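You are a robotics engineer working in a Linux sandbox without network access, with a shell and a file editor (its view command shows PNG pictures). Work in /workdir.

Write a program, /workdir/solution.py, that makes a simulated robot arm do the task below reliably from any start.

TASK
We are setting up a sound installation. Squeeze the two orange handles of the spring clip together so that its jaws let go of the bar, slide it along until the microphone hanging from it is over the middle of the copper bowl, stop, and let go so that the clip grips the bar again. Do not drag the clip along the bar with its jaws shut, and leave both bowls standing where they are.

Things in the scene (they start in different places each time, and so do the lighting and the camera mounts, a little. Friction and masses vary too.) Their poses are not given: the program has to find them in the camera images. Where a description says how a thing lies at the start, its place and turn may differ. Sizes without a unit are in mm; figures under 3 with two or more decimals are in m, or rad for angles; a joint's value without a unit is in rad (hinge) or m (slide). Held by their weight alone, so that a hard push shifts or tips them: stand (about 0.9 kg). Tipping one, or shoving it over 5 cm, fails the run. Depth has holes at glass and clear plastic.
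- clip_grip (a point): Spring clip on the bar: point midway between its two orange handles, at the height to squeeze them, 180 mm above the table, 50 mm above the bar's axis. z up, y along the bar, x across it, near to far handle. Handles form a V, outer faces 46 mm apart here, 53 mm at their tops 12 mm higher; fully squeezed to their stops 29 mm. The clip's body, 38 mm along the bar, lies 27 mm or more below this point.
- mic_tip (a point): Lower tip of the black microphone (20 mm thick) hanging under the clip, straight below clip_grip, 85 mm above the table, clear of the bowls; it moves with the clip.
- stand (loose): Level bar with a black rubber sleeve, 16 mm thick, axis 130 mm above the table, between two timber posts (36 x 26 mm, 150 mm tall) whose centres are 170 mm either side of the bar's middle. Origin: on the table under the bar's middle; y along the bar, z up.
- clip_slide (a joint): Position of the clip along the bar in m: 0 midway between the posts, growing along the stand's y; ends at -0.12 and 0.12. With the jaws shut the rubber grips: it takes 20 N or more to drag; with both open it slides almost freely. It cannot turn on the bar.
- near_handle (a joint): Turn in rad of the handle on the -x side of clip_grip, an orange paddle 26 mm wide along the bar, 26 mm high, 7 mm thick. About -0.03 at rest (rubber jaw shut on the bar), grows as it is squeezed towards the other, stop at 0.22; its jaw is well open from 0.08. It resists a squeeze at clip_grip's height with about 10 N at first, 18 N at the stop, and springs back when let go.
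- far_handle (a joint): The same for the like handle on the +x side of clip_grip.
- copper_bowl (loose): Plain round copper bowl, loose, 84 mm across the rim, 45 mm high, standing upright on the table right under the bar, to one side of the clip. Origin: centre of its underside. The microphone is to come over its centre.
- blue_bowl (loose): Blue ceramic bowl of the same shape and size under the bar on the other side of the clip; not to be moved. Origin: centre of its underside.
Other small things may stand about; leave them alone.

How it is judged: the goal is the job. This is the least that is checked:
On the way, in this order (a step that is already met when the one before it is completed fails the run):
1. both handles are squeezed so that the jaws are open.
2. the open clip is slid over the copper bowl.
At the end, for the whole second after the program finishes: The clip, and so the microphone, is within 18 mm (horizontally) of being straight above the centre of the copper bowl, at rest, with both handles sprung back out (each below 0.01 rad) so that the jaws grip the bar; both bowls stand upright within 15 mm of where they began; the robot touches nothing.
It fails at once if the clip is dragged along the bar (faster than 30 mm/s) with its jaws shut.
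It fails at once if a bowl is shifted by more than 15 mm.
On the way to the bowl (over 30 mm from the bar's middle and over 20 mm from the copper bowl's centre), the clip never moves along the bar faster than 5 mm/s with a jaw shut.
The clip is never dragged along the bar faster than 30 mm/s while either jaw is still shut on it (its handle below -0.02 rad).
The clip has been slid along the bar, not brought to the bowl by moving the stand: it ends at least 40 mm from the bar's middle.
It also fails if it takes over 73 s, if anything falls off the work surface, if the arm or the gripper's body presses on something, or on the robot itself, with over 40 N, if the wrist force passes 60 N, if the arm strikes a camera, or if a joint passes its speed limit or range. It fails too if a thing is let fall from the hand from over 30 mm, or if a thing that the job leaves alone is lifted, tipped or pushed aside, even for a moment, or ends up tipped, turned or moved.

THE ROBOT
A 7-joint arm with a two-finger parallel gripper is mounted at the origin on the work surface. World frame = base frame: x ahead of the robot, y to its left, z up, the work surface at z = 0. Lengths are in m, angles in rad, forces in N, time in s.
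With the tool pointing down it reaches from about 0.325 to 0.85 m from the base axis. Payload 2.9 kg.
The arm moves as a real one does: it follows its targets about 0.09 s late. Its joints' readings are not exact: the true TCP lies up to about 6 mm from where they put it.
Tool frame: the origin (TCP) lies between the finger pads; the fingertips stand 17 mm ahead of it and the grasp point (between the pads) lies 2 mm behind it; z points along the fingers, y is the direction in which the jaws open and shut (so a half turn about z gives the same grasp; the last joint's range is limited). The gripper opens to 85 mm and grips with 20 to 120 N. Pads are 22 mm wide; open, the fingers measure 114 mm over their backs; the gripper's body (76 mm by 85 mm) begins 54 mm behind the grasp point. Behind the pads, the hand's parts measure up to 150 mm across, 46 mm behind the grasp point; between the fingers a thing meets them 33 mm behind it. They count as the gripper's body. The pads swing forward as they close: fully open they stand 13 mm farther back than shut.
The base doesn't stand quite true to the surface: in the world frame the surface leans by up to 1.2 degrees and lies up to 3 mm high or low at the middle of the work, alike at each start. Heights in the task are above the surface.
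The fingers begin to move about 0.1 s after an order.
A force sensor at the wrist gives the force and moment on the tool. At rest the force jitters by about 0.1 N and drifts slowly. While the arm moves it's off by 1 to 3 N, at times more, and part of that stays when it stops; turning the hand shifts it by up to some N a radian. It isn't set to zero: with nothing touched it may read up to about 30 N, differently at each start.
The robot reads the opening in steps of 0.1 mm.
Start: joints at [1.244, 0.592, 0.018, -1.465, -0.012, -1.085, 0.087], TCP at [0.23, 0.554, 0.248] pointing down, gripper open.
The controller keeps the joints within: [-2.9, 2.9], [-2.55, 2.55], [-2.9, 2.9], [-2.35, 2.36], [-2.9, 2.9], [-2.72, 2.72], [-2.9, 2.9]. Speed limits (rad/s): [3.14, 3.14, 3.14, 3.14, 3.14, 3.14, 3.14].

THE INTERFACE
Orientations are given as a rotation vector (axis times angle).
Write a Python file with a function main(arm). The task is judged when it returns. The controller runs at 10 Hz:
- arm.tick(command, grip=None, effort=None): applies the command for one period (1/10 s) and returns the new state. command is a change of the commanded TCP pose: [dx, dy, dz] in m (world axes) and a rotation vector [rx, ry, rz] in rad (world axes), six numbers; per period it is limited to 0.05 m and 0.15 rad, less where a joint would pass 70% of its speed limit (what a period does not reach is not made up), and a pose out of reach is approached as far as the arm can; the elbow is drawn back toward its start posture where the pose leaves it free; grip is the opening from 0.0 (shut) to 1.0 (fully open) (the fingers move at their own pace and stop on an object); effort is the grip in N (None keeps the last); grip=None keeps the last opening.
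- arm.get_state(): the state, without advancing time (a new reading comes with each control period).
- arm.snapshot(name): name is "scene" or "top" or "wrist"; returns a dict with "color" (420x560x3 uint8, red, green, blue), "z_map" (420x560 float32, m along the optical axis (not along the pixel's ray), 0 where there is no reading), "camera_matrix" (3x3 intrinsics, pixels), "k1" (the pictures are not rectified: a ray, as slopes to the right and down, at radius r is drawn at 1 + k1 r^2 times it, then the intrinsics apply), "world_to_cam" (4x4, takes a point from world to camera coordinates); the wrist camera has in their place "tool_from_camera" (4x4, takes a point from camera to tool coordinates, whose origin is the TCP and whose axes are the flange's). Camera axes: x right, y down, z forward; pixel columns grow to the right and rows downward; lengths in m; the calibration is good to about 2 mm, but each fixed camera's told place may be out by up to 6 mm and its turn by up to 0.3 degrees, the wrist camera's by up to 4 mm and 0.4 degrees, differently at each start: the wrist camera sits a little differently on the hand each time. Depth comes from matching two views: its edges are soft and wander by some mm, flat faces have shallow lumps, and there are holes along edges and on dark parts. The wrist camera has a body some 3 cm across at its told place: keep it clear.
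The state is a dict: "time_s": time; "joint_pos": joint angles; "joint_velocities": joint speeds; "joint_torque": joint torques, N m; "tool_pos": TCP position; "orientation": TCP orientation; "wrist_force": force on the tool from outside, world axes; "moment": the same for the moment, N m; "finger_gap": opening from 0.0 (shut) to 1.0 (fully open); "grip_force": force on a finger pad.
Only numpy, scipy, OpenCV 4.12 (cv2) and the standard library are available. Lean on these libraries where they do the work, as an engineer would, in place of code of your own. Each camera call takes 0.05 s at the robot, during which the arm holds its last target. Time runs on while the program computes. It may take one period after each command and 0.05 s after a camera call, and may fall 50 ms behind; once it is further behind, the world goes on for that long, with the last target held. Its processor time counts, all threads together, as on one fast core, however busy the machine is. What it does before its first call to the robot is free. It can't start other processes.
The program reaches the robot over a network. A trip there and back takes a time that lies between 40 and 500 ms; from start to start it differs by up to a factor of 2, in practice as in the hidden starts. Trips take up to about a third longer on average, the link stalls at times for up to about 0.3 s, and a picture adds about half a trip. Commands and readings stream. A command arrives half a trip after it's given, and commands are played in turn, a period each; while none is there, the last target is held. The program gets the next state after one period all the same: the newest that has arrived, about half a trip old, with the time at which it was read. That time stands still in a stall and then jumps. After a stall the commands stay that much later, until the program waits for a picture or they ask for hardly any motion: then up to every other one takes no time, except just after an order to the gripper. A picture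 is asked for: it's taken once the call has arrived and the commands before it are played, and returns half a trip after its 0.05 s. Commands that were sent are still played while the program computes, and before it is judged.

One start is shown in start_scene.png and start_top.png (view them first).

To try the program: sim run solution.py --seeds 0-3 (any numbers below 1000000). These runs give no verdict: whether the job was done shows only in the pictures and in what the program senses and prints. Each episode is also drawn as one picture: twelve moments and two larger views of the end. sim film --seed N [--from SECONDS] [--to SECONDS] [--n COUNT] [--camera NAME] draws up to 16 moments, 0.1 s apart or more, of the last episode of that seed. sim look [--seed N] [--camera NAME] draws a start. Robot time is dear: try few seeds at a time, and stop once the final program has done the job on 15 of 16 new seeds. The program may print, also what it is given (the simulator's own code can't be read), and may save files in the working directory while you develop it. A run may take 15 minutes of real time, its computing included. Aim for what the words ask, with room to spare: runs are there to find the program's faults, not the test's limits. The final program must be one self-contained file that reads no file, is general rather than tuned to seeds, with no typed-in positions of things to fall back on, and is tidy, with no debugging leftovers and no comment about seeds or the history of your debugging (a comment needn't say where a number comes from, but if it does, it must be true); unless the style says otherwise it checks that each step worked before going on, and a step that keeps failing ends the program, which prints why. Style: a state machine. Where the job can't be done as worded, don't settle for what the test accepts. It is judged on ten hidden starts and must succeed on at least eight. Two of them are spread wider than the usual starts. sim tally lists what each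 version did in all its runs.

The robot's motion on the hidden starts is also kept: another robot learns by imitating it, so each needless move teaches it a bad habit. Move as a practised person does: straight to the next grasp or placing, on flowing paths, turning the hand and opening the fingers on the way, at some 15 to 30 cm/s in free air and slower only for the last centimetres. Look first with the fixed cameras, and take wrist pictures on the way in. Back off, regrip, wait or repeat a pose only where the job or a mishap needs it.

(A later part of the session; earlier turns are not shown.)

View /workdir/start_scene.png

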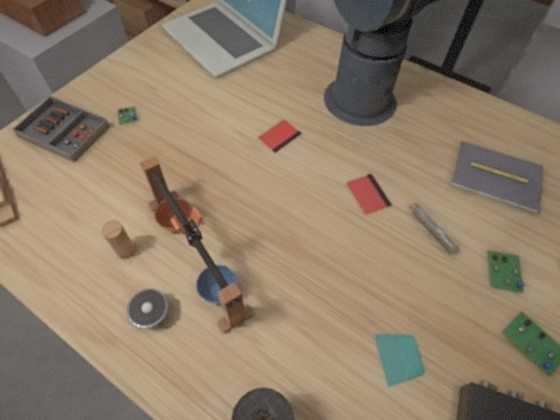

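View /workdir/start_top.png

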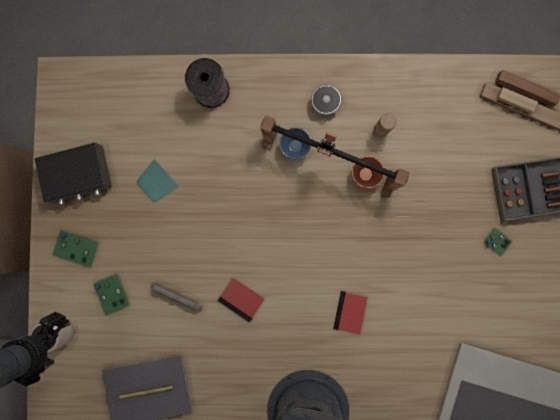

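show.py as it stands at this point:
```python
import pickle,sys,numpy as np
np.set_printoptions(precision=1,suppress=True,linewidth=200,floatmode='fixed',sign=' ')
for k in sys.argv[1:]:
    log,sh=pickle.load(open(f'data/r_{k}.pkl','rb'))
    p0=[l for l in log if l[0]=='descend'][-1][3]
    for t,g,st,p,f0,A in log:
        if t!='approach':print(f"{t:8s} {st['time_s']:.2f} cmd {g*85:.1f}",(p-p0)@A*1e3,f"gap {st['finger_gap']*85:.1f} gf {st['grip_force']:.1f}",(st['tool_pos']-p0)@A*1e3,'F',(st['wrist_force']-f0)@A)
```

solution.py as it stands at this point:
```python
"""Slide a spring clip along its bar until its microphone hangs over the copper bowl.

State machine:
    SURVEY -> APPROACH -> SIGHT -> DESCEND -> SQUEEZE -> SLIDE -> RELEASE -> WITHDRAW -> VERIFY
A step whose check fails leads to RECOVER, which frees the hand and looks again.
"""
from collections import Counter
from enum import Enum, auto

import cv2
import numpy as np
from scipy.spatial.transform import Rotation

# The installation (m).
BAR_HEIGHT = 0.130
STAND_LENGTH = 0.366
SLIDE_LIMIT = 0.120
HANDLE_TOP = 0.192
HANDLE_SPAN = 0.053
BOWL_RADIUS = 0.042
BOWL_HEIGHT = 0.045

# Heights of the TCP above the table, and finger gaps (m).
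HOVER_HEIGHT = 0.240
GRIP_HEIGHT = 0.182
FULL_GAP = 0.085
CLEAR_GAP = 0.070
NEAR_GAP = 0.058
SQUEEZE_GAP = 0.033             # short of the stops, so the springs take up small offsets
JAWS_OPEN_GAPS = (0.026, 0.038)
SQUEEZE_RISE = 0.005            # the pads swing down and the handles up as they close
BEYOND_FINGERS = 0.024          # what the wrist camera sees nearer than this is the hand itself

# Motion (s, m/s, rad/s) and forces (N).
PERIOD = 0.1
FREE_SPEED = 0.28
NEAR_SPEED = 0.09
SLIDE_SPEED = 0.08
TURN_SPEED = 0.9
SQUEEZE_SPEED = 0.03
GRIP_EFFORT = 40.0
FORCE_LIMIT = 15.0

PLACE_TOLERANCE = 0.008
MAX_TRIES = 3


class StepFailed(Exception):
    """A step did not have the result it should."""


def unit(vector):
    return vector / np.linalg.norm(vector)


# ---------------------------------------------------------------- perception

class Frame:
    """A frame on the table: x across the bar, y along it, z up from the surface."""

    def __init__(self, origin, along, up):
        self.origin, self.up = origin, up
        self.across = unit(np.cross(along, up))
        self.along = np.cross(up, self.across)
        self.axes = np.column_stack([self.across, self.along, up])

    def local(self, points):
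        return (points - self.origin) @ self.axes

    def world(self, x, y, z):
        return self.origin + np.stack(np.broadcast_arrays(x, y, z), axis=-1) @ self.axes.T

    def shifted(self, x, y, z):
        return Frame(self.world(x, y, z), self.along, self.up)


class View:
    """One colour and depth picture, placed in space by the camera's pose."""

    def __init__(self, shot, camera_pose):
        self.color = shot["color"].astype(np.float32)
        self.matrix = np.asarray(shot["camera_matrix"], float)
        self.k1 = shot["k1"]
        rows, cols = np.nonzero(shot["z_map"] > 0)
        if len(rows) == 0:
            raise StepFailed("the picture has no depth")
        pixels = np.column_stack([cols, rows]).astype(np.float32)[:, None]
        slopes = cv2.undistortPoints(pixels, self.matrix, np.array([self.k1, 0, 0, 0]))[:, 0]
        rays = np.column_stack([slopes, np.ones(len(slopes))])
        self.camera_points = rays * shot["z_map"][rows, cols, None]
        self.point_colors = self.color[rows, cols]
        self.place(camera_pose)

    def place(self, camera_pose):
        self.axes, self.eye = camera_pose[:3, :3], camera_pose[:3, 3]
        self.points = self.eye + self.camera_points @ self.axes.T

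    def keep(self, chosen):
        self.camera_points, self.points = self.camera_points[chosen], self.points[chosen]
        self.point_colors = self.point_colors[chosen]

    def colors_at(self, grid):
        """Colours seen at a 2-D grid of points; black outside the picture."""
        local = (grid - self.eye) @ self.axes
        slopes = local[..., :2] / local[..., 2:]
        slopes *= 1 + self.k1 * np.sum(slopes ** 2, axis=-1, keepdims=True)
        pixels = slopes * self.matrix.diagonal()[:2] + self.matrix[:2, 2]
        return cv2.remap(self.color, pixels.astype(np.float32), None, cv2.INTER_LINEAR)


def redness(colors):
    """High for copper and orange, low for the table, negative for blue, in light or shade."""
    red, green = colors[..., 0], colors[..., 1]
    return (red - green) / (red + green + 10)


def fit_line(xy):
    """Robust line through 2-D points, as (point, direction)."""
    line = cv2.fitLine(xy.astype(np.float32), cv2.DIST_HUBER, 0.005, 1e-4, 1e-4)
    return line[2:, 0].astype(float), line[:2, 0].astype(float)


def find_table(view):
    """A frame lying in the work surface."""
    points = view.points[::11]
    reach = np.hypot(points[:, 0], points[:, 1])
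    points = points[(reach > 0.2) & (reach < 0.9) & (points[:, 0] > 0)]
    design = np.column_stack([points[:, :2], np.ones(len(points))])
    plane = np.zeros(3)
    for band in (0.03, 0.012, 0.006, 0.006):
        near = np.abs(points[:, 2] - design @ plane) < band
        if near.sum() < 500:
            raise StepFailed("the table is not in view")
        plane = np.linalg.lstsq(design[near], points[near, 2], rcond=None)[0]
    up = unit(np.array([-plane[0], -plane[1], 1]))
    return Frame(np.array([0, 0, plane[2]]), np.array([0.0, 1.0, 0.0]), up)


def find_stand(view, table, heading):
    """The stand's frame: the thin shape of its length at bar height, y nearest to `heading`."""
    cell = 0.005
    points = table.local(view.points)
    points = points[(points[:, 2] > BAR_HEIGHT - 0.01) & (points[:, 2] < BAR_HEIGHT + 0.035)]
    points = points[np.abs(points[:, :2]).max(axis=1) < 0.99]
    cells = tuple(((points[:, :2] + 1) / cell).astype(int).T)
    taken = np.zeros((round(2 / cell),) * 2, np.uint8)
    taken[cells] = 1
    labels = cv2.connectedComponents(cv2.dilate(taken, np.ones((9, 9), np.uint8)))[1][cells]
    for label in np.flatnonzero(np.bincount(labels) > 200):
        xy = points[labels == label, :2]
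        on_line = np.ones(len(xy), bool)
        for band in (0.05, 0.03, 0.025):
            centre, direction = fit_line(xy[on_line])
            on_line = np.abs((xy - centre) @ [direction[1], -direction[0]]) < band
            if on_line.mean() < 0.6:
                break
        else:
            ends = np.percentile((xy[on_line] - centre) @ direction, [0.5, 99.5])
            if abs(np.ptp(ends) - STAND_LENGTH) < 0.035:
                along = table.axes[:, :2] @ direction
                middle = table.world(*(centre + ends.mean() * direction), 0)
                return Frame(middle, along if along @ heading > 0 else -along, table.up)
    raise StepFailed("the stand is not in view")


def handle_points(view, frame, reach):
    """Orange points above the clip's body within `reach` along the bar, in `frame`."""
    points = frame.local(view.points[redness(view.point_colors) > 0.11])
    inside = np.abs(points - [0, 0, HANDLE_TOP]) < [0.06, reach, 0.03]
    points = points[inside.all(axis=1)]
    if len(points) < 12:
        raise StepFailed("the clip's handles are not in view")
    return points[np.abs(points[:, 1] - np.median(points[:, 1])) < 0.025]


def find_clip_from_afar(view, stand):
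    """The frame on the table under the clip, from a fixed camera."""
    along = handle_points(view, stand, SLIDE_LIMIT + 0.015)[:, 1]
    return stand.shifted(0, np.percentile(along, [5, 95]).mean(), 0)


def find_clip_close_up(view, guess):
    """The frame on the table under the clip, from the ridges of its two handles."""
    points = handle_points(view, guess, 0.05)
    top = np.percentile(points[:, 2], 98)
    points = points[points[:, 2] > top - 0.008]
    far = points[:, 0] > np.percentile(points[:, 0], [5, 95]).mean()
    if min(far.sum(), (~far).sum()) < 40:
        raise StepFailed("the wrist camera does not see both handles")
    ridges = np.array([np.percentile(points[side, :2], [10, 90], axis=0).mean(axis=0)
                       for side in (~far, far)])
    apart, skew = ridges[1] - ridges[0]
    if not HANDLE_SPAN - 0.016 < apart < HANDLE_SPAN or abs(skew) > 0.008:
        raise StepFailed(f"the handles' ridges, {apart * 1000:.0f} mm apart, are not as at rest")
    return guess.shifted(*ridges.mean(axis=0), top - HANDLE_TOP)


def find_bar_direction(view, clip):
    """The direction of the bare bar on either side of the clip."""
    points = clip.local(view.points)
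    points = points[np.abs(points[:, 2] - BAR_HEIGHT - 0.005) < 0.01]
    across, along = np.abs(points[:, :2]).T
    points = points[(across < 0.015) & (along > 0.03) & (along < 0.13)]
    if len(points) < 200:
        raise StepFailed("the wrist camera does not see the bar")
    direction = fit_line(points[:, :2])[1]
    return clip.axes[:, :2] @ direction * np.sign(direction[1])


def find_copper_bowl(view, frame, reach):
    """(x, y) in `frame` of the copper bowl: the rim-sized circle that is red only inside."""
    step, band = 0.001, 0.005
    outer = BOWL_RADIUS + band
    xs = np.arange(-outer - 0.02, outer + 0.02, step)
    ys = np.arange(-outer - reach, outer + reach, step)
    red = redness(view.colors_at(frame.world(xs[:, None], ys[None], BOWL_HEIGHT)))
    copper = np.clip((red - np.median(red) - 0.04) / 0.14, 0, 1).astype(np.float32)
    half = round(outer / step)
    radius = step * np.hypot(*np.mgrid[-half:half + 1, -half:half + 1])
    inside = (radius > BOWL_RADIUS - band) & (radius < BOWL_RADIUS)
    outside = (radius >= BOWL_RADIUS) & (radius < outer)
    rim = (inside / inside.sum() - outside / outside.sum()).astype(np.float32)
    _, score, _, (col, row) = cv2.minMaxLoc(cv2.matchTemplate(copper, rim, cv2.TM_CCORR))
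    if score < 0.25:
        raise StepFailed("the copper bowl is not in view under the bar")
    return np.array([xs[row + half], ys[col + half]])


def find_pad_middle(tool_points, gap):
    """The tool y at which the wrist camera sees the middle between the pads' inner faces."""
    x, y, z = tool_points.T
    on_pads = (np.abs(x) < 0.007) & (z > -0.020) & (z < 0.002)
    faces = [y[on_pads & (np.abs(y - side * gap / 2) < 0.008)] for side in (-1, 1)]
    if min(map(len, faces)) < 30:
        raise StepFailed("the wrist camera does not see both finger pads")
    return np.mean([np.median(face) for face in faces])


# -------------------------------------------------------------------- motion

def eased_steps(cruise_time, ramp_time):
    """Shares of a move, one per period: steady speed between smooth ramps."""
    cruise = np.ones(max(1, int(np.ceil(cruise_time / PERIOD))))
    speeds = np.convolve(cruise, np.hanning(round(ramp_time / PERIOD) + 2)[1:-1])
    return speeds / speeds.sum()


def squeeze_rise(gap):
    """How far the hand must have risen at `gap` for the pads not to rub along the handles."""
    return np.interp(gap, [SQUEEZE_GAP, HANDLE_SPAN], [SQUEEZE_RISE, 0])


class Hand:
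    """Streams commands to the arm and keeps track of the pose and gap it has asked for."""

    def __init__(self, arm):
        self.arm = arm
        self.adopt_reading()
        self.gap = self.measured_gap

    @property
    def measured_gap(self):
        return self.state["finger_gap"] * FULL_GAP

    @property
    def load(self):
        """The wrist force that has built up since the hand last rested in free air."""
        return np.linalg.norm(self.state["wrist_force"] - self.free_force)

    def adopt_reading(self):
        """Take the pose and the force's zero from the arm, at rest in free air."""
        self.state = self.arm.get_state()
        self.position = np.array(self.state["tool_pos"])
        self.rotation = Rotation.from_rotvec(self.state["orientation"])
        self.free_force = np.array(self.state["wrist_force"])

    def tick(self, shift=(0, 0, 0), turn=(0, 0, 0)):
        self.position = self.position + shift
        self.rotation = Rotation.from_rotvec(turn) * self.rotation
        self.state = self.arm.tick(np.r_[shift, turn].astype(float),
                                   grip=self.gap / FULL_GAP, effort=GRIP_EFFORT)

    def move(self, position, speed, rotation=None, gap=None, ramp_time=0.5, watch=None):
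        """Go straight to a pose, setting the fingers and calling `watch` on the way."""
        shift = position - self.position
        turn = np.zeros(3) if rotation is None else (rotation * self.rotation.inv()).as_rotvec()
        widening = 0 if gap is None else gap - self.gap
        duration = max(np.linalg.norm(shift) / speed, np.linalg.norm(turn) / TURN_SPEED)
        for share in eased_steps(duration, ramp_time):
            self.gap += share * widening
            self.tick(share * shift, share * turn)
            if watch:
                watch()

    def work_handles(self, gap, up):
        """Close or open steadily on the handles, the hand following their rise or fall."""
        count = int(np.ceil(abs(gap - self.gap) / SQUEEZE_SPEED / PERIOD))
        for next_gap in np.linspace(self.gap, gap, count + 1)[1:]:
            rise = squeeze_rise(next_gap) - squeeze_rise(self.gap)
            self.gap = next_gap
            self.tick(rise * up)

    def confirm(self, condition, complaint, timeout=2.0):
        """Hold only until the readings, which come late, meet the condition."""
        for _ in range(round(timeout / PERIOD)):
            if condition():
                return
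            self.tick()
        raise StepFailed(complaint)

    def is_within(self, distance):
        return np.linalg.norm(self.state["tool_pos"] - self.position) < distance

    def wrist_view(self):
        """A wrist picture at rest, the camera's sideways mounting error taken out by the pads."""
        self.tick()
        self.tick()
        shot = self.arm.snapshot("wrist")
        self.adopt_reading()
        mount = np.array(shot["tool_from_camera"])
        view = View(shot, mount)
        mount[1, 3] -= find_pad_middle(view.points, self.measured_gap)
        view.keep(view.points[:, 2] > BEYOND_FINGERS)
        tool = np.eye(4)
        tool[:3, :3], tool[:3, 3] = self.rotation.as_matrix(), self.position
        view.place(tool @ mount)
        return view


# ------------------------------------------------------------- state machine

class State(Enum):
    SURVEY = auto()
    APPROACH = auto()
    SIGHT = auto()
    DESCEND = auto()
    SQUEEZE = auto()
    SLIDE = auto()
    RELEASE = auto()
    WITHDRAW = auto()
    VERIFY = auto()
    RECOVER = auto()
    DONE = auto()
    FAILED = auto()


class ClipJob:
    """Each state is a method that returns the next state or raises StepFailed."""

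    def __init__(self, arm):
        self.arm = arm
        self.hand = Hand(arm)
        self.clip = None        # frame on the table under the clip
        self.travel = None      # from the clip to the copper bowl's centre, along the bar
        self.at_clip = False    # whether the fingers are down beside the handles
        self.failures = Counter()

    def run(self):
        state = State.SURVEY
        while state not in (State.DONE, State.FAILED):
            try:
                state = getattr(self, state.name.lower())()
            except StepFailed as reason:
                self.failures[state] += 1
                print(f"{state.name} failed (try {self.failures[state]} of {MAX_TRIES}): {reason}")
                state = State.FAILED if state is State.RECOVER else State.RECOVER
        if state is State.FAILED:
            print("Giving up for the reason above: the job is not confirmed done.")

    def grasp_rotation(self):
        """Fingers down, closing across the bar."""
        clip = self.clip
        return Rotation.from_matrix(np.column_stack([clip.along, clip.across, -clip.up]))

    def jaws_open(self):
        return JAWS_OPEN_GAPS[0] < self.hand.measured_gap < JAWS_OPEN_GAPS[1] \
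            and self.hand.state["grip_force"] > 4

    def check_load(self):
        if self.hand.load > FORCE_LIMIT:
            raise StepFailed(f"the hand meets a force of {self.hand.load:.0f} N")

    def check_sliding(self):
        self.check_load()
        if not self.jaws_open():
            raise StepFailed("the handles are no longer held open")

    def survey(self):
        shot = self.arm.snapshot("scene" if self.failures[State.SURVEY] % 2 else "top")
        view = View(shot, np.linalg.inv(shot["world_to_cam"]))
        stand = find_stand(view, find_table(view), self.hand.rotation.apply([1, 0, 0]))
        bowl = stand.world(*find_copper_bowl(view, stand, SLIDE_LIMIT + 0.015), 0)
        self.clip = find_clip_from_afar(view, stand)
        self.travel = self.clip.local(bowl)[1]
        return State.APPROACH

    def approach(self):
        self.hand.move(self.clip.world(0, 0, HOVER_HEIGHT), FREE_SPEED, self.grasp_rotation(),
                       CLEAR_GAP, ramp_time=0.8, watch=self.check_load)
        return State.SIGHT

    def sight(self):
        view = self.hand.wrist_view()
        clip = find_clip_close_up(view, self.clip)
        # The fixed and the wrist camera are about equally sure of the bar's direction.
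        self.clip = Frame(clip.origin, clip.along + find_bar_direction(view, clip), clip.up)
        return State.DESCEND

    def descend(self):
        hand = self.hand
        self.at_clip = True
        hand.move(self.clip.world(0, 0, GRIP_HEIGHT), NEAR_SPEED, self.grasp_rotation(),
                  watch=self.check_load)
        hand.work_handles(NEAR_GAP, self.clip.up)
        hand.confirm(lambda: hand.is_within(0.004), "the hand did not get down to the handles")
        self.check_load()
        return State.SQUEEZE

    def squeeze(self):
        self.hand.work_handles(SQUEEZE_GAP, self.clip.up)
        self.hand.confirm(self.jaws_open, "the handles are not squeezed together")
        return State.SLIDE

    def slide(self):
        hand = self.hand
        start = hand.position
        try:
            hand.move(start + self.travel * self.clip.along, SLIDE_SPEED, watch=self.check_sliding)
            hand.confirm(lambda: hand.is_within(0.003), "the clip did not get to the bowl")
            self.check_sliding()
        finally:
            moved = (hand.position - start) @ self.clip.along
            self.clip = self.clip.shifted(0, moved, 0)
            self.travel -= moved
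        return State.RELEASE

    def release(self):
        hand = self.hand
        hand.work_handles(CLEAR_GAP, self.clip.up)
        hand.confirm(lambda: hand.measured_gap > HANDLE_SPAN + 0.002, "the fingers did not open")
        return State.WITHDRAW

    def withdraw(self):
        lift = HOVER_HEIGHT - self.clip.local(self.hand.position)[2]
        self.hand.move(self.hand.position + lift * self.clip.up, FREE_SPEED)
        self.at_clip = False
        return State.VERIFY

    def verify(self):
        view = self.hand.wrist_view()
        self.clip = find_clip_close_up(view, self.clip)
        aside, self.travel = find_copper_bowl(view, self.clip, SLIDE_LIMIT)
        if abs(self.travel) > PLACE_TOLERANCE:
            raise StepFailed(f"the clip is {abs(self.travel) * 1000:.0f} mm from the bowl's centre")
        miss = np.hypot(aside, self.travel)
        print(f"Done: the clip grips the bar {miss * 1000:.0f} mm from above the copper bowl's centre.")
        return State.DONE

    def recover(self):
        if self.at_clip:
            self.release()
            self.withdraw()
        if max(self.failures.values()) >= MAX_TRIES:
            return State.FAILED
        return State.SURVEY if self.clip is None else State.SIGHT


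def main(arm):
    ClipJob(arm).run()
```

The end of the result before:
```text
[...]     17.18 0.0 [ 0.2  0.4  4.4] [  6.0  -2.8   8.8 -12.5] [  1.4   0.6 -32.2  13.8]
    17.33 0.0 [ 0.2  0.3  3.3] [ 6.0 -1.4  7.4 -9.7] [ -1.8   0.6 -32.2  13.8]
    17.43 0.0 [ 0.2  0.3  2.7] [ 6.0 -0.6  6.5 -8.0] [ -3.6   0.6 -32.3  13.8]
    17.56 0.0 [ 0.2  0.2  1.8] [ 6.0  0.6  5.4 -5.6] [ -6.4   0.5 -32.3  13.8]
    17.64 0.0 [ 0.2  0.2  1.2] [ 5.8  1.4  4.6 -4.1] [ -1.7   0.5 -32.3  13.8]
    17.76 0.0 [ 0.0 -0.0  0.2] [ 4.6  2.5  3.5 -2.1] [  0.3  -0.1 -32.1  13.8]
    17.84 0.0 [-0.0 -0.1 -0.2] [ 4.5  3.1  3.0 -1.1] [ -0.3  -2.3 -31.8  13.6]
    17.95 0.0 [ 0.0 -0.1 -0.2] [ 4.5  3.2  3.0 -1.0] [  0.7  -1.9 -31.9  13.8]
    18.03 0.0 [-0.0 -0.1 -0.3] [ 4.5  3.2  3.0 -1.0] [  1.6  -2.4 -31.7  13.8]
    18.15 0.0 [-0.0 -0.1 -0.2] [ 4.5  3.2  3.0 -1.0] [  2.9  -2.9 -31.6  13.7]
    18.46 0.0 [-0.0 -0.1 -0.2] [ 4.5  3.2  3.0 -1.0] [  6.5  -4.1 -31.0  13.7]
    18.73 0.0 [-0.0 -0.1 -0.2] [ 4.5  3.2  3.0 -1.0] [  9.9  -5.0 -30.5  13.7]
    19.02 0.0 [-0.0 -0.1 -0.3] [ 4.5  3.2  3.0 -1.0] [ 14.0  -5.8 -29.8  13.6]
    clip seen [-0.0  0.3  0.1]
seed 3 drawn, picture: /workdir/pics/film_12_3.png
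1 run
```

```bash
cd /workdir; python3 - <<'E'
s=open('solution.py').read()
a=s.index('def squeeze_rise');b=s.index('class Hand');s=s[:a]+s[b:]
a=s.index('    def work_handles');b=s.index('    def confirm')
s=s[:a]+'''    def work_fingers(self, stages, up):
        """Play stages of (duration, gap to reach, rise of the hand), each at a steady rate."""
        for duration, gap, rise in stages:
            count = round(duration / PERIOD)
            for self.gap in np.linspace(self.gap, gap, count + 1)[1:]:
                self.tick(rise / count * up)

'''+s[b:]
s=s.replace('''SQUEEZE_RISE = 0.005            # the pads swing down and the handles up as they close
''','')
s=s.replace('SQUEEZE_GAP = 0.033','SQUEEZE_GAP = 0.034')
s=s.replace('''# Motion (s''','''CLOSE_IN = ((0.2, 0.067, 0.006), (0.5, NEAR_GAP, 0.001))
SQUEEZING = ((0.2, HANDLE_SPAN, 0.001), (0.4, 0.043, 0.0028), (0.4, SQUEEZE_GAP, 0.0014))
RELEASING = ((0.2, SQUEEZE_GAP, -0.004), (0.3, 0.038, 0), (0.6, HANDLE_SPAN, -0.002), (0.3, CLEAR_GAP, 0))

# Motion (s''')
s=s.replace('hand.work_handles(NEAR_GAP','hand.work_fingers(CLOSE_IN').replace('hand.work_handles(SQUEEZE_GAP','hand.work_fingers(SQUEEZING').replace('hand.work_handles(CLEAR_GAP','hand.work_fingers(RELEASING')
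s=s.replace('GRIP_HEIGHT = 0.182','GRIP_HEIGHT = 0.177').replace('is_within(0.004)','is_within(0.010)').replace('FORCE_LIMIT = 15.0','FORCE_LIMIT = 45.0').replace('SQUEEZE_SPEED = 0.03\n','')
s=s.replace('SLIDE_SPEED, watch','SLIDE_SPEED, ramp_time=1.2, watch')
open('solution.py','w').write(s)
s=open('show.py').read()
s=s.replace("if t!='approach'","if t in('squeeze','slide','release','withdraw')").replace("-f0)@A)","-f0)@A,st['joint_torque'][[0,1,3,5]].round().astype(int))")
open('show.py','w').write(s)
E
cat solution.py devtail.py > dev.py; sim run dev.py --seeds 0,3; python3 show.py 331091 443301
```

```text
seed 0: ran (16.2 s, 0.19 s of it while the program computed)
  peaks (forces smoothed over 0.04 s; joint_speed as a share of its limit): {'wrist_N': 20.44, 'joint_speed': 0.18}
  printed:
    sight clip moved [-1.3 -2.4  2.4] yaw -0.38 travel 70.3
    Done: the clip grips the bar 2 mm from above the copper bowl's centre.
    verify clip moved [0.2 2.9 0.3] yaw -0.0 travel -2.0
    log 331091
    descend 19 [-0.2 -0.6  0. ] [0.6 0.5 1.1]
    squeeze 16 [-0.8 -0.9 -5.3] [1.2 0.6 0.5]
    slide 23 [-3.  -1.  -8.7] [0.8 0.9 6.3]
    release 19 [-2.6 -0.6  0.5] [ 1.6  1.1 20.9]
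    withdraw 7 [-0.4 -0.4  0.3] [0.5 0.1 0.7]
seed 3: ran (15.93 s, 0.13 s of it while the program computed)
  peaks (forces smoothed over 0.04 s; joint_speed as a share of its limit): {'wrist_N': 18.87, 'joint_speed': 0.3}
  printed:
    sight clip moved [ 5.9  6.5 -0.4] yaw -0.09 travel 110.7
    Done: the clip grips the bar 2 mm from above the copper bowl's centre.
    verify clip moved [2.2 0.2 0.9] yaw 0.0 travel -1.0
    log 443301
    descend 19 [-0.4 -0.8 -0.5] [1.4 0.5 0.7]
    squeeze 15 [-2.6 -0.8 -2.6] [1.2 0.3 9.5]
    slide 28 [-3.5 -1.5 -7.5] [ 3.2  0.1 12.6]
    release 18 [-0.4 -0.8 -5.3] [ 3.5  0.8 17.7]
    withdraw 7 [-0.  -0.4 -0.6] [ 0.6 -0.  -0.1]
seed 0 drawn, picture: /workdir/pics/film_14_0.png
seed 3 drawn, picture: /workdir/pics/film_14_3.png
2 run
squeeze  7.05 cmd 55.5 [-0.0 -0.0  0.5] gap 68.5 gf 0.0 [ 0.3  0.0 -7.4] F [ 0.1 -0.1  0.2] [ -24 -119   17   -3]
squeeze  7.12 cmd 53.0 [-0.0 -0.0  1.0] gap 67.0 gf 0.0 [ 0.5  0.1 -7.4] F [-0.1  0.0  0.4] [ -23 -140   21   -8]
squeeze  7.25 cmd 50.5 [-0.0 -0.0  1.7] gap 65.2 gf 0.0 [-1.1 -0.7 -6.7] F [-0.1 -0.0 -0.8] [ -23 -142   25   -6]
squeeze  7.35 cmd 48.0 [-0.0 -0.0  2.4] gap 63.4 gf 0.0 [-0.8 -0.6 -4.2] F [ 0.5  0.2  0.5] [ -24 -132   28   -7]
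squeeze  7.44 cmd 45.5 [-0.0 -0.0  3.1] gap 61.6 gf 0.0 [-0.7 -0.6 -2.5] F [ 0.1  0.0 -0.0] [ -24 -130   31   -7]
squeeze  7.53 cmd 43.0 [-0.0 -0.0  3.8] gap 59.9 gf 0.0 [-0.7 -0.5 -1.5] F [ 0.4  0.4  0.2] [ -24 -130   33   -7]
squeeze  7.64 cmd 40.7 [-0.0 -0.0  4.1] gap 58.0 gf 0.0 [-0.7 -0.5 -1.0] F [ 0.5  0.5  0.1] [ -24 -134   36   -7]
squeeze  7.74 cmd 38.5 [-0.0 -0.0  4.5] gap 55.5 gf 0.0 [-0.9 -0.6 -0.6] F [ 0.3  0.6 -0.0] [ -24 -134   39   -7]
squeeze  7.83 cmd 36.2 [-0.0 -0.0  4.8] gap 53.1 gf 0.4 [-0.7 -0.6  0.0] F [ 1.2  0.5 -0.4] [ -23 -134   42   -7]
squeeze  7.90 cmd 34.0 [ 0.0  0.0  5.2] gap 50.6 gf 3.6 [-0.2 -0.5  0.8] F [ 1.0 -0.3 -4.3] [ -23 -134   38   -7]
squeeze  8.04 cmd 34.0 [ 0.0  0.0  5.2] gap 48.1 gf 7.8 [-0.6 -0.2  1.7] F [ 0.2 -0.5 -4.7] [ -23 -134   40   -7]
squeeze  8.15 cmd 34.0 [ 0.0  0.0  5.2] gap 45.7 gf 8.3 [-0.4 -0.0  2.6] F [ 0.1 -0.2 -5.3] [ -24 -134   40   -7]
squeeze  8.23 cmd 34.0 [ 0.0  0.0  5.2] gap 43.1 gf 9.1 [-0.4 -0.3  3.3] F [-0.2 -0.9 -4.1] [ -24 -133   41   -7]
squeeze  8.34 cmd 34.0 [ 0.0  0.0  5.2] gap 40.9 gf 9.6 [-0.2 -0.0  3.9] F [ 0.0 -0.9 -4.3] [ -24 -133   40   -7]
squeeze  8.44 cmd 34.0 [ 0.0  0.0  5.2] gap 38.7 gf 10.5 [ 0.0 -0.1  4.5] F [-0.8 -0.5 -2.3] [ -24 -133   39   -7]
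squeeze  8.55 cmd 34.0 [ 0.0  0.0  5.2] gap 36.4 gf 11.2 [ 0.1 -0.1  4.9] F [-0.8 -0.6 -0.1] [ -24 -132   39   -7]
slide    8.64 cmd 34.0 [ 0.0  0.1  5.2] gap 34.2 gf 11.9 [ 0.1 -0.0  5.4] F [-1.2 -1.0  1.2] [ -24 -129   38   -6]
slide    8.69 cmd 34.0 [ 0.0  0.4  5.2] gap 34.2 gf 12.0 [ 0.2  0.2  5.4] F [-1.3  0.1  2.1] [ -24 -132   38   -6]
slide    8.78 cmd 34.0 [ 0.0  1.3  5.2] gap 34.2 gf 12.0 [ 0.4  0.1  5.4] F [-1.4  0.5  2.2] [ -24 -132   36   -6]
slide    8.93 cmd 34.0 [-0.0  2.9  5.2] gap 34.2 gf 12.0 [ 0.4  0.1  5.4] F [-2.0 -0.0  2.4] [ -24 -133   34   -6]
slide    9.05 cmd 34.0 [-0.0  5.6  5.2] gap 34.2 gf 12.0 [ 0.5  0.2  5.4] F [-2.2 -0.6  3.2] [ -24 -135   31   -5]
slide    9.15 cmd 34.0 [-0.0  9.5  5.2] gap 34.2 gf 12.1 [ 0.6  0.2  5.4] F [-2.6  0.2  3.7] [ -24 -137   29   -5]
slide    9.23 cmd 34.0 [-0.0 14.6  5.2] gap 34.2 gf 12.1 [ 0.6  0.2  5.4] F [-3.0 -0.3  4.2] [ -24 -139   27   -4]
slide    9.32 cmd 34.0 [-0.0 20.8  5.2] gap 34.2 gf 12.2 [ 0.7  0.4  5.4] F [-2.9 -0.3  4.8] [ -23 -139   26   -4]
slide    9.42 cmd 34.0 [-0.0 27.7  5.2] gap 34.2 gf 12.2 [ 0.7  0.7  5.3] F [-2.9 -0.2  5.2] [ -18 -137   27   -4]
slide    9.52 cmd 34.0 [-0.0 35.1  5.2] gap 34.2 gf 12.3 [ 0.7  1.0  5.3] F [-2.9 -0.4  5.7] [  -9 -131   31   -5]
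slide    9.58 cmd 34.0 [-0.0 42.5  5.2] gap 34.2 gf 12.3 [ 0.7  1.3  5.3] F [-2.9 -0.3  6.3] [  -2 -126   35   -5]
slide    9.72 cmd 34.0 [-0.0 49.5  5.2] gap 34.2 gf 11.9 [ 0.9  2.3  5.5] F [-2.9 -0.6  1.8] [  28 -104   42   -7]
slide    9.85 cmd 34.0 [-0.0 55.6  5.2] gap 34.2 gf 10.8 [ 1.8  7.0  6.7] F [ 0.8 -0.8 -8.7] [ 31 -63  45  -7]
slide    9.93 cmd 34.0 [-0.0 60.7  5.2] gap 34.2 gf 11.0 [  2.3  14.0   9.5] F [-0.7 -0.4 -7.6] [ 25 -32  43  -7]
slide    10.03 cmd 34.0 [-0.0 64.6  5.2] gap 34.2 gf 11.0 [  2.2  22.5  10.0] F [ 0.4  0.9 -8.0] [ 22 -35  41  -7]
slide    10.14 cmd 34.0 [-0.0 67.3  5.2] gap 34.2 gf 11.0 [  0.8  30.4   7.2] F [ 0.0  0.2 -8.4] [ 24 -49  44  -7]
slide    10.24 cmd 34.0 [-0.0 69.0  5.2] gap 34.2 gf 11.5 [  0.2  37.5   5.5] F [-0.6 -0.2 -3.1] [ 24 -54  44  -7]
slide    10.33 cmd 34.0 [-0.0 69.9  5.2] gap 34.2 gf 11.5 [  0.3  44.5   5.5] F [-0.4 -0.3 -2.9] [ 23 -50  42  -7]
slide    10.44 cmd 34.0 [-0.0 70.2  5.2] gap 34.2 gf 11.6 [  0.3  52.0   5.4] F [-1.3  0.2 -2.0] [ 22 -49  41  -7]
slide    10.55 cmd 34.0 [-0.0 70.3  5.2] gap 34.2 gf 11.7 [  0.3  58.2   5.4] F [-0.8 -0.2 -0.5] [ 22 -49  41  -7]
slide    10.65 cmd 34.0 [-0.0 70.3  5.2] gap 34.2 gf 11.8 [  0.3  62.7   5.4] F [-0.7 -0.4  0.7] [ 21 -50  40  -6]
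slide    10.75 cmd 34.0 [-0.0 70.3  5.2] gap 34.2 gf 11.9 [  0.3  66.0   5.4] F [-1.6 -0.5  1.5] [ 21 -50  40  -6]
slide    10.82 cmd 34.0 [-0.0 70.3  5.2] gap 34.2 gf 11.9 [  0.3  67.7   5.4] F [-1.4 -0.6  2.2] [ 21 -50  39  -6]
release  10.93 cmd 34.0 [-0.0 70.3  3.2] gap 34.2 gf 12.0 [  0.4  69.2   5.4] F [-1.6 -0.3  2.3] [ 21 -49  39  -6]
release  11.04 cmd 34.0 [-0.0 70.3  1.2] gap 34.2 gf 12.0 [  0.4  69.9   5.4] F [-1.5 -0.2  2.9] [ 22 -48  39  -6]
release  11.14 cmd 35.3 [-0.0 70.3  1.2] gap 34.2 gf 12.1 [  0.4  70.1   5.4] F [-1.8 -0.6  3.2] [ 20 -48  39  -6]
release  11.25 cmd 36.7 [-0.0 70.3  1.2] gap 34.2 gf 12.1 [  0.3  70.4   5.3] F [-1.6 -0.5  3.2] [ 19 -48  38  -6]
release  11.32 cmd 38.0 [-0.0 70.3  1.2] gap 34.2 gf 12.1 [  0.3  70.5   5.3] F [-1.8 -0.6  3.4] [ 17 -48  37  -6]
release  11.39 cmd 40.5 [-0.0 70.3  0.9] gap 34.2 gf 12.1 [  0.3  70.7   5.3] F [-1.6 -0.5  3.8] [ 16 -48  37  -6]
release  11.49 cmd 43.0 [-0.0 70.3  0.5] gap 34.2 gf 12.2 [  0.3  70.8   5.3] F [-1.7 -0.5  3.7] [ 14 -46  34  -6]
release  11.63 cmd 45.5 [-0.0 70.3  0.2] gap 34.2 gf 13.0 [  0.5  70.9   5.2] F [-2.6 -0.4 12.7] [ 12 -40  24   0]
release  11.72 cmd 48.0 [-0.0 70.3 -0.1] gap 34.2 gf 13.7 [  1.0  70.8   4.9] F [-1.8  0.2 20.9] [ 11 -42  21   2]
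release  11.82 cmd 50.5 [-0.0 70.3 -0.5] gap 35.3 gf 13.3 [  1.1  70.5   4.6] F [-1.3  0.2 18.1] [ 10 -40  20   3]
release  11.94 cmd 53.0 [-0.0 70.3 -0.8] gap 36.7 gf 12.8 [  1.0  70.5   4.4] F [-0.8  1.0 14.6] [  9 -42  20   3]
release  12.04 cmd 58.7 [-0.0 70.3 -0.8] gap 38.0 gf 12.2 [  0.8  70.5   4.1] F [-0.4  0.1 11.5] [  8 -40  19   3]
release  12.15 cmd 64.3 [-0.0 70.3 -0.8] gap 40.6 gf 10.8 [  0.5  71.2   3.6] F [ 1.6  0.6  4.1] [  7 -38  18   4]
release  12.25 cmd 70.0 [-0.0 70.3 -0.8] gap 43.0 gf 10.3 [  0.1  71.4   2.9] F [ 0.4  1.1  3.6] [  3 -47  10   8]
release  12.35 cmd 70.0 [-0.0 70.3 -0.8] gap 45.5 gf 10.2 [  0.4  72.0   2.1] F [-2.6  0.8  6.6] [  0 -50   3   7]
release  12.42 cmd 70.0 [-0.0 70.3 -0.8] gap 48.0 gf 10.8 [  0.4  72.2   1.1] F [-1.0 -0.0 11.5] [ -3 -49   6   7]
release  12.53 cmd 70.0 [-0.0 70.3 -0.8] gap 50.5 gf 5.8 [  0.3  72.0   0.3] F [-0.4  1.0  8.8] [ -7 -46   5   7]
release  12.63 cmd 70.0 [-0.0 70.3 -0.8] gap 52.9 gf 0.0 [ 0.0 71.6 -0.2] F [ 0.2  0.6  0.7] [-11 -46   6   7]
release  12.73 cmd 70.0 [-0.0 70.3 -0.8] gap 58.6 gf 0.0 [-0.4 71.3 -0.6] F [ 0.1  0.2  0.5] [-16 -48   7   7]
withdraw 12.85 cmd 70.0 [-0.0 70.3  0.8] gap 64.4 gf 0.0 [-0.6 71.6 -1.1] F [ 0.2 -0.0  0.4] [-23 -49   7   7]
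withdraw 12.94 cmd 70.0 [-0.0 70.3  7.1] gap 69.9 gf 0.0 [-1.0 72.3 -1.1] F [ 0.3  0.1  0.5] [-29 -51   7   7]
withdraw 13.05 cmd 70.0 [-0.0 70.3 19.7] gap 69.9 gf 0.0 [-0.8 71.7 -1.3] F [ 0.5  0.1  0.4] [-25 -53   7   7]
withdraw 13.13 cmd 70.0 [-0.0 70.3 35.5] gap 69.9 gf 0.0 [-0.3 70.8 -1.3] F [ 0.2  0.0  0.7] [-22 -55   7   7]
withdraw 13.22 cmd 70.0 [-0.0 70.3 48.1] gap 69.9 gf 0.0 [-0.2 70.5 -1.4] F [ 0.2 -0.1  0.4] [-23 -57   7   7]
withdraw 13.32 cmd 70.0 [-0.0 70.3 54.4] gap 69.9 gf 0.0 [ 0.2 69.9 -1.3] F [ 0.2 -0.4  0.4] [-23 -60   7   7]
withdraw 13.44 cmd 70.0 [-0.0 70.3 56.0] gap 69.9 gf 0.0 [ 0.3 69.7 -1.4] F [-0.4  0.1  0.3] [-24 -73   9   5]
squeeze  6.62 cmd 55.5 [ 0.0 -0.0  0.5] gap 67.0 gf 0.0 [-0.4  0.7 -7.0] F [ 1.2 -0.1  0.4] [  22 -120   27   -8]
squeeze  6.70 cmd 53.0 [ 0.0 -0.0  1.0] gap 65.2 gf 0.0 [-2.3  1.4 -6.2] F [-0.1  0.0 -0.1] [  22 -116   34   -6]
squeeze  6.83 cmd 50.5 [-0.0  0.0  1.7] gap 63.4 gf 0.0 [-2.0  1.6 -4.1] F [-0.3 -0.2 -0.8] [  22 -109   37   -7]
squeeze  6.92 cmd 48.0 [-0.0  0.0  2.4] gap 61.6 gf 0.0 [-0.2  1.4 -2.2] F [ 0.4 -0.1 -0.3] [  22 -108   34   -7]
squeeze  7.03 cmd 45.5 [-0.0  0.0  3.1] gap 59.9 gf 0.0 [ 0.3  1.3 -1.2] F [ 0.2 -0.3 -0.5] [  22 -110   35   -7]
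squeeze  7.07 cmd 43.0 [-0.0  0.0  3.8] gap 58.2 gf 0.0 [ 0.1  0.8 -0.9] F [ 0.2 -0.5 -0.0] [  22 -110   35   -7]
squeeze  7.16 cmd 40.7 [-0.0  0.0  4.2] gap 56.1 gf 0.0 [-0.1  0.1 -0.3] F [ 0.3 -0.5 -0.5] [  23 -112   35   -7]
squeeze  7.30 cmd 38.5 [-0.0  0.0  4.5] gap 53.1 gf 0.0 [-0.0 -0.1  0.6] F [ 0.3 -0.3 -0.6] [  22 -111   35   -7]
squeeze  7.42 cmd 36.2 [-0.0  0.0  4.9] gap 50.6 gf 4.0 [-0.3 -0.1  1.6] F [-0.5  0.3 -2.3] [  23 -109   35   -6]
squeeze  7.51 cmd 34.0 [-0.0  0.0  5.2] gap 48.2 gf 8.3 [-0.2 -0.3  2.4] F [-0.3 -0.6 -2.6] [  23 -109   34   -6]
squeeze  7.61 cmd 34.0 [-0.0  0.0  5.2] gap 45.7 gf 9.0 [-0.2 -0.5  3.3] F [-0.7 -0.8 -1.0] [  23 -109   34   -6]
squeeze  7.71 cmd 34.0 [-0.0  0.0  5.2] gap 43.2 gf 9.8 [-0.1 -0.5  4.0] F [-1.1 -0.7  0.3] [  23 -107   34   -6]
squeeze  7.83 cmd 34.0 [-0.0  0.0  5.2] gap 41.0 gf 11.2 [-0.4 -0.5  4.5] F [-1.2 -0.6  6.0] [  23 -106   37   -6]
squeeze  7.92 cmd 34.0 [-0.0  0.0  5.2] gap 38.7 gf 11.6 [-0.2 -0.7  5.1] F [-2.2 -0.8  6.7] [  23 -105   34   -6]
squeeze  8.03 cmd 34.0 [-0.0  0.0  5.2] gap 36.5 gf 12.3 [-0.2 -0.8  5.6] F [-2.6 -0.3  9.5] [  23 -105   34   -6]
slide    8.11 cmd 34.0 [-0.0  0.1  5.2] gap 34.4 gf 12.9 [-0.1 -0.9  6.0] F [-2.4 -0.7 12.1] [  23 -103   35   -6]
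slide    8.20 cmd 34.0 [-0.0  0.4  5.2] gap 34.2 gf 13.0 [-0.1 -0.9  6.0] F [-2.3 -0.5 12.5] [  23 -104   35   -6]
slide    8.32 cmd 34.0 [-0.0  1.3  5.2] gap 34.2 gf 12.9 [-0.0 -0.8  6.0] F [-2.3 -0.6 11.1] [  23 -103   36   -6]
slide    8.38 cmd 34.0 [-0.0  3.0  5.2] gap 34.2 gf 12.8 [-0.0 -0.8  6.0] F [-2.3 -0.6 11.0] [  23 -103   36   -6]
slide    8.48 cmd 34.0 [-0.0  5.7  5.2] gap 34.2 gf 12.9 [-0.0 -0.7  6.0] F [-2.2 -0.7 11.2] [  23 -102   36   -6]
slide    8.60 cmd 34.0 [-0.0  9.7  5.2] gap 34.2 gf 13.0 [ 0.0 -0.3  6.0] F [-2.4 -0.5 12.6] [  23 -102   36   -6]
slide    8.69 cmd 34.0 [-0.0 14.8  5.2] gap 34.2 gf 13.0 [ 0.0 -0.3  6.0] F [-2.4 -0.4 12.6] [  24 -102   36   -6]
slide    8.79 cmd 34.0 [-0.0 21.0  5.2] gap 34.2 gf 12.9 [ 0.0 -0.1  6.0] F [-2.2  0.1 12.0] [  24 -103   35   -6]
slide    8.92 cmd 34.0 [-0.0 28.1  5.2] gap 34.2 gf 12.8 [ 0.0  0.3  6.0] F [-2.4 -0.6 10.5] [  26 -108   32   -6]
slide    9.00 cmd 34.0 [-0.0 35.6  5.2] gap 34.2 gf 12.8 [ 0.2  1.5  6.0] F [-2.6 -1.0 10.6] [  26 -114   28   -5]
slide    9.10 cmd 34.0 [-0.0 43.5  5.2] gap 34.2 gf 12.3 [ 0.6  3.7  6.1] F [-3.5 -0.8  7.0] [  28 -111   21   -4]
slide    9.21 cmd 34.0 [-0.0 51.4  5.2] gap 34.2 gf 11.3 [ 2.0  8.1  6.6] F [-2.7 -1.0 -3.7] [  28 -112    8   -2]
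slide    9.31 cmd 34.0 [-0.0 59.3  5.2] gap 34.2 gf 10.9 [  3.6  13.9   6.8] F [ 2.0 -1.0 -7.5] [  27 -119    0    2]
slide    9.42 cmd 34.0 [-0.0 67.2  5.2] gap 34.2 gf 11.4 [  1.2  20.8   6.4] F [ 2.3 -1.0 -2.7] [  27 -113    3    6]
slide    9.49 cmd 34.0 [-0.0 75.0  5.2] gap 34.2 gf 11.5 [  0.5  25.7   6.5] F [ 2.6 -1.2 -0.6] [  27 -108    1    7]
slide    9.55 cmd 34.0 [-0.0 82.6  5.2] gap 34.2 gf 11.6 [  0.8  29.8   6.4] F [ 2.6 -1.5 -0.0] [  26 -108    1    6]
slide    9.73 cmd 34.0 [-0.0 89.6  5.2] gap 34.2 gf 12.3 [  0.9  44.1   6.3] F [ 2.9 -1.4  6.9] [  26 -105    0    6]
slide    9.81 cmd 34.0 [-0.0 95.9  5.2] gap 34.2 gf 12.4 [  0.9  50.0   6.3] F [ 3.0 -0.9  7.4] [  26 -104   -1    6]
slide    9.86 cmd 34.0 [ -0.0 101.0   5.2] gap 34.2 gf 12.3 [  1.0  54.0   6.3] F [ 2.7 -1.0  7.2] [  26 -104   -1    6]
slide    9.96 cmd 34.0 [ -0.0 105.0   5.2] gap 34.2 gf 12.3 [  1.0  61.9   6.3] F [ 2.7 -1.1  7.1] [  26 -104   -1    6]
slide    10.12 cmd 34.0 [ -0.0 107.7   5.2] gap 34.2 gf 12.4 [  1.0  75.0   6.3] F [ 2.9 -0.5  7.4] [  25 -103   -1    6]
slide    10.22 cmd 34.0 [ -0.0 109.4   5.2] gap 34.2 gf 12.4 [  1.0  82.6   6.4] F [ 3.1 -1.2  7.6] [  24 -102   -1    6]
slide    10.33 cmd 34.0 [ -0.0 110.3   5.2] gap 34.2 gf 12.4 [  1.0  90.2   6.4] F [ 2.5 -1.1  7.5] [  23 -102   -1    6]
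slide    10.43 cmd 34.0 [ -0.0 110.6   5.2] gap 34.2 gf 12.4 [  1.0  96.4   6.4] F [ 2.1 -0.4  7.3] [  22 -102   -1    6]
slide    10.53 cmd 34.0 [ -0.0 110.7   5.2] gap 34.2 gf 12.4 [   1.0  101.5    6.4] F [ 3.2 -0.4  7.8] [  22 -101   -1    6]
slide    10.60 cmd 34.0 [ -0.0 110.7   5.2] gap 34.2 gf 12.4 [   1.0  104.2    6.4] F [ 2.9 -0.7  7.7] [  21 -101   -1    6]
slide    10.69 cmd 34.0 [ -0.0 110.7   5.2] gap 34.2 gf 12.4 [   1.0  107.1    6.4] F [ 3.0 -0.9  7.7] [  21 -101   -1    6]
slide    10.82 cmd 34.0 [ -0.0 110.7   5.2] gap 34.2 gf 12.4 [   1.0  109.6    6.4] F [ 2.7 -0.4  8.1] [  21 -101   -1    6]
release  10.93 cmd 34.0 [ -0.0 110.7   3.2] gap 34.2 gf 12.4 [   1.0  110.4    6.4] F [ 2.8 -0.5  8.0] [  22 -101   -1    6]
release  11.03 cmd 34.0 [ -0.0 110.7   1.2] gap 34.2 gf 12.3 [   1.0  110.8    6.5] F [ 3.1 -0.6  7.4] [  22 -100    0    6]
release  11.08 cmd 35.3 [ -0.0 110.7   1.2] gap 34.2 gf 12.3 [   1.0  110.9    6.5] F [ 3.4 -0.6  6.9] [ 22 -99   0   6]
release  11.19 cmd 36.7 [ -0.0 110.7   1.2] gap 34.2 gf 12.2 [   0.9  111.0    6.5] F [ 3.5 -0.4  6.6] [ 22 -98   1   6]
release  11.32 cmd 38.0 [ -0.0 110.7   1.2] gap 34.2 gf 12.2 [   0.9  111.0    6.5] F [ 3.2 -0.7  5.7] [ 22 -96   1   6]
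release  11.43 cmd 40.5 [ -0.0 110.7   0.9] gap 34.2 gf 12.1 [   0.8  111.0    6.5] F [ 3.4 -0.6  5.4] [ 22 -85   0   7]
release  11.53 cmd 43.0 [ -0.0 110.7   0.5] gap 34.2 gf 12.8 [   1.5  111.0    6.4] F [  0.6   0.1  10.8] [ 22 -57  -2   7]
release  11.61 cmd 45.5 [ -0.0 110.7   0.2] gap 34.2 gf 13.5 [   1.5  110.8    6.3] F [-0.2  0.2 17.7] [ 22 -46   0   7]
release  11.69 cmd 48.0 [ -0.0 110.7  -0.1] gap 35.3 gf 13.4 [   1.4  110.6    6.0] F [-0.4  0.2 17.2] [ 24 -48  -1   7]
release  11.82 cmd 50.5 [ -0.0 110.7  -0.5] gap 36.7 gf 12.6 [   1.4  110.7    5.8] F [-0.0 -0.6 12.1] [ 25 -48   0   7]
release  11.93 cmd 53.0 [ -0.0 110.7  -0.8] gap 38.0 gf 11.7 [   1.4  110.8    5.6] F [ 1.4 -0.3  6.2] [ 27 -45   0   7]
release  12.01 cmd 58.7 [ -0.0 110.7  -0.8] gap 40.4 gf 10.8 [   0.7  111.0    5.2] F [ 0.4 -0.4  2.6] [ 27 -32   1   8]
release  12.10 cmd 64.3 [ -0.0 110.7  -0.8] gap 42.9 gf 9.0 [   0.7  111.2    4.7] F [-0.2  0.4 -5.3] [ 27 -10   4   6]
release  12.19 cmd 70.0 [ -0.0 110.7  -0.8] gap 45.2 gf 9.6 [   0.8  111.1    3.7] F [ 1.4  0.2  2.0] [ 28 -15   3   7]
release  12.29 cmd 70.0 [ -0.0 110.7  -0.8] gap 47.7 gf 10.2 [   0.9  110.5    2.6] F [  2.6   0.8  10.2] [ 28 -21   3   7]
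release  12.42 cmd 70.0 [ -0.0 110.7  -0.8] gap 50.5 gf 5.9 [   0.7  110.5    1.7] F [ 2.5 -0.8  8.6] [ 21 -18   2   6]
release  12.53 cmd 70.0 [ -0.0 110.7  -0.8] gap 52.9 gf 0.8 [   0.6  110.7    1.0] F [ 0.9 -0.3  0.7] [ 22 -19   2   6]
release  12.61 cmd 70.0 [ -0.0 110.7  -0.8] gap 58.0 gf 0.0 [ -0.1 110.9   0.4] F [-0.4 -0.2 -0.8] [ 22 -21   2   7]
withdraw 12.72 cmd 70.0 [ -0.0 110.7   0.8] gap 64.0 gf 0.0 [ -0.1 111.2  -0.3] F [-0.0 -0.0 -0.3] [ 22 -23   2   7]
withdraw 12.78 cmd 70.0 [ -0.0 110.7   7.1] gap 65.7 gf 0.0 [ -0.1 111.1  -0.6] F [ 0.5 -0.4 -0.1] [ 22 -23   2   7]
withdraw 12.85 cmd 70.0 [ -0.0 110.7  19.7] gap 69.9 gf 0.0 [ -0.3 111.1  -0.8] F [ 0.0 -0.1 -0.3] [ 22 -23   3   7]
withdraw 12.95 cmd 70.0 [ -0.0 110.7  35.5] gap 69.9 gf 0.0 [ -0.6 110.3  -0.8] F [ 0.6 -0.4 -0.6] [ 22 -23   3   8]
withdraw 13.13 cmd 70.0 [ -0.0 110.7  48.1] gap 69.9 gf 0.0 [ -0.6 110.2  -0.9] F [ 0.4 -0.3 -0.3] [ 24 -22   5   8]
withdraw 13.22 cmd 70.0 [ -0.0 110.7  54.4] gap 69.9 gf 0.0 [ -0.6 110.3  -1.0] F [ 0.4 -0.3 -0.4] [ 26 -28   7   8]
withdraw 13.32 cmd 70.0 [ -0.0 110.7  56.0] gap 69.9 gf 0.0 [ -0.6 110.3  -0.9] F [ 0.4 -0.1 -0.3] [ 24 -77  18   1]
```

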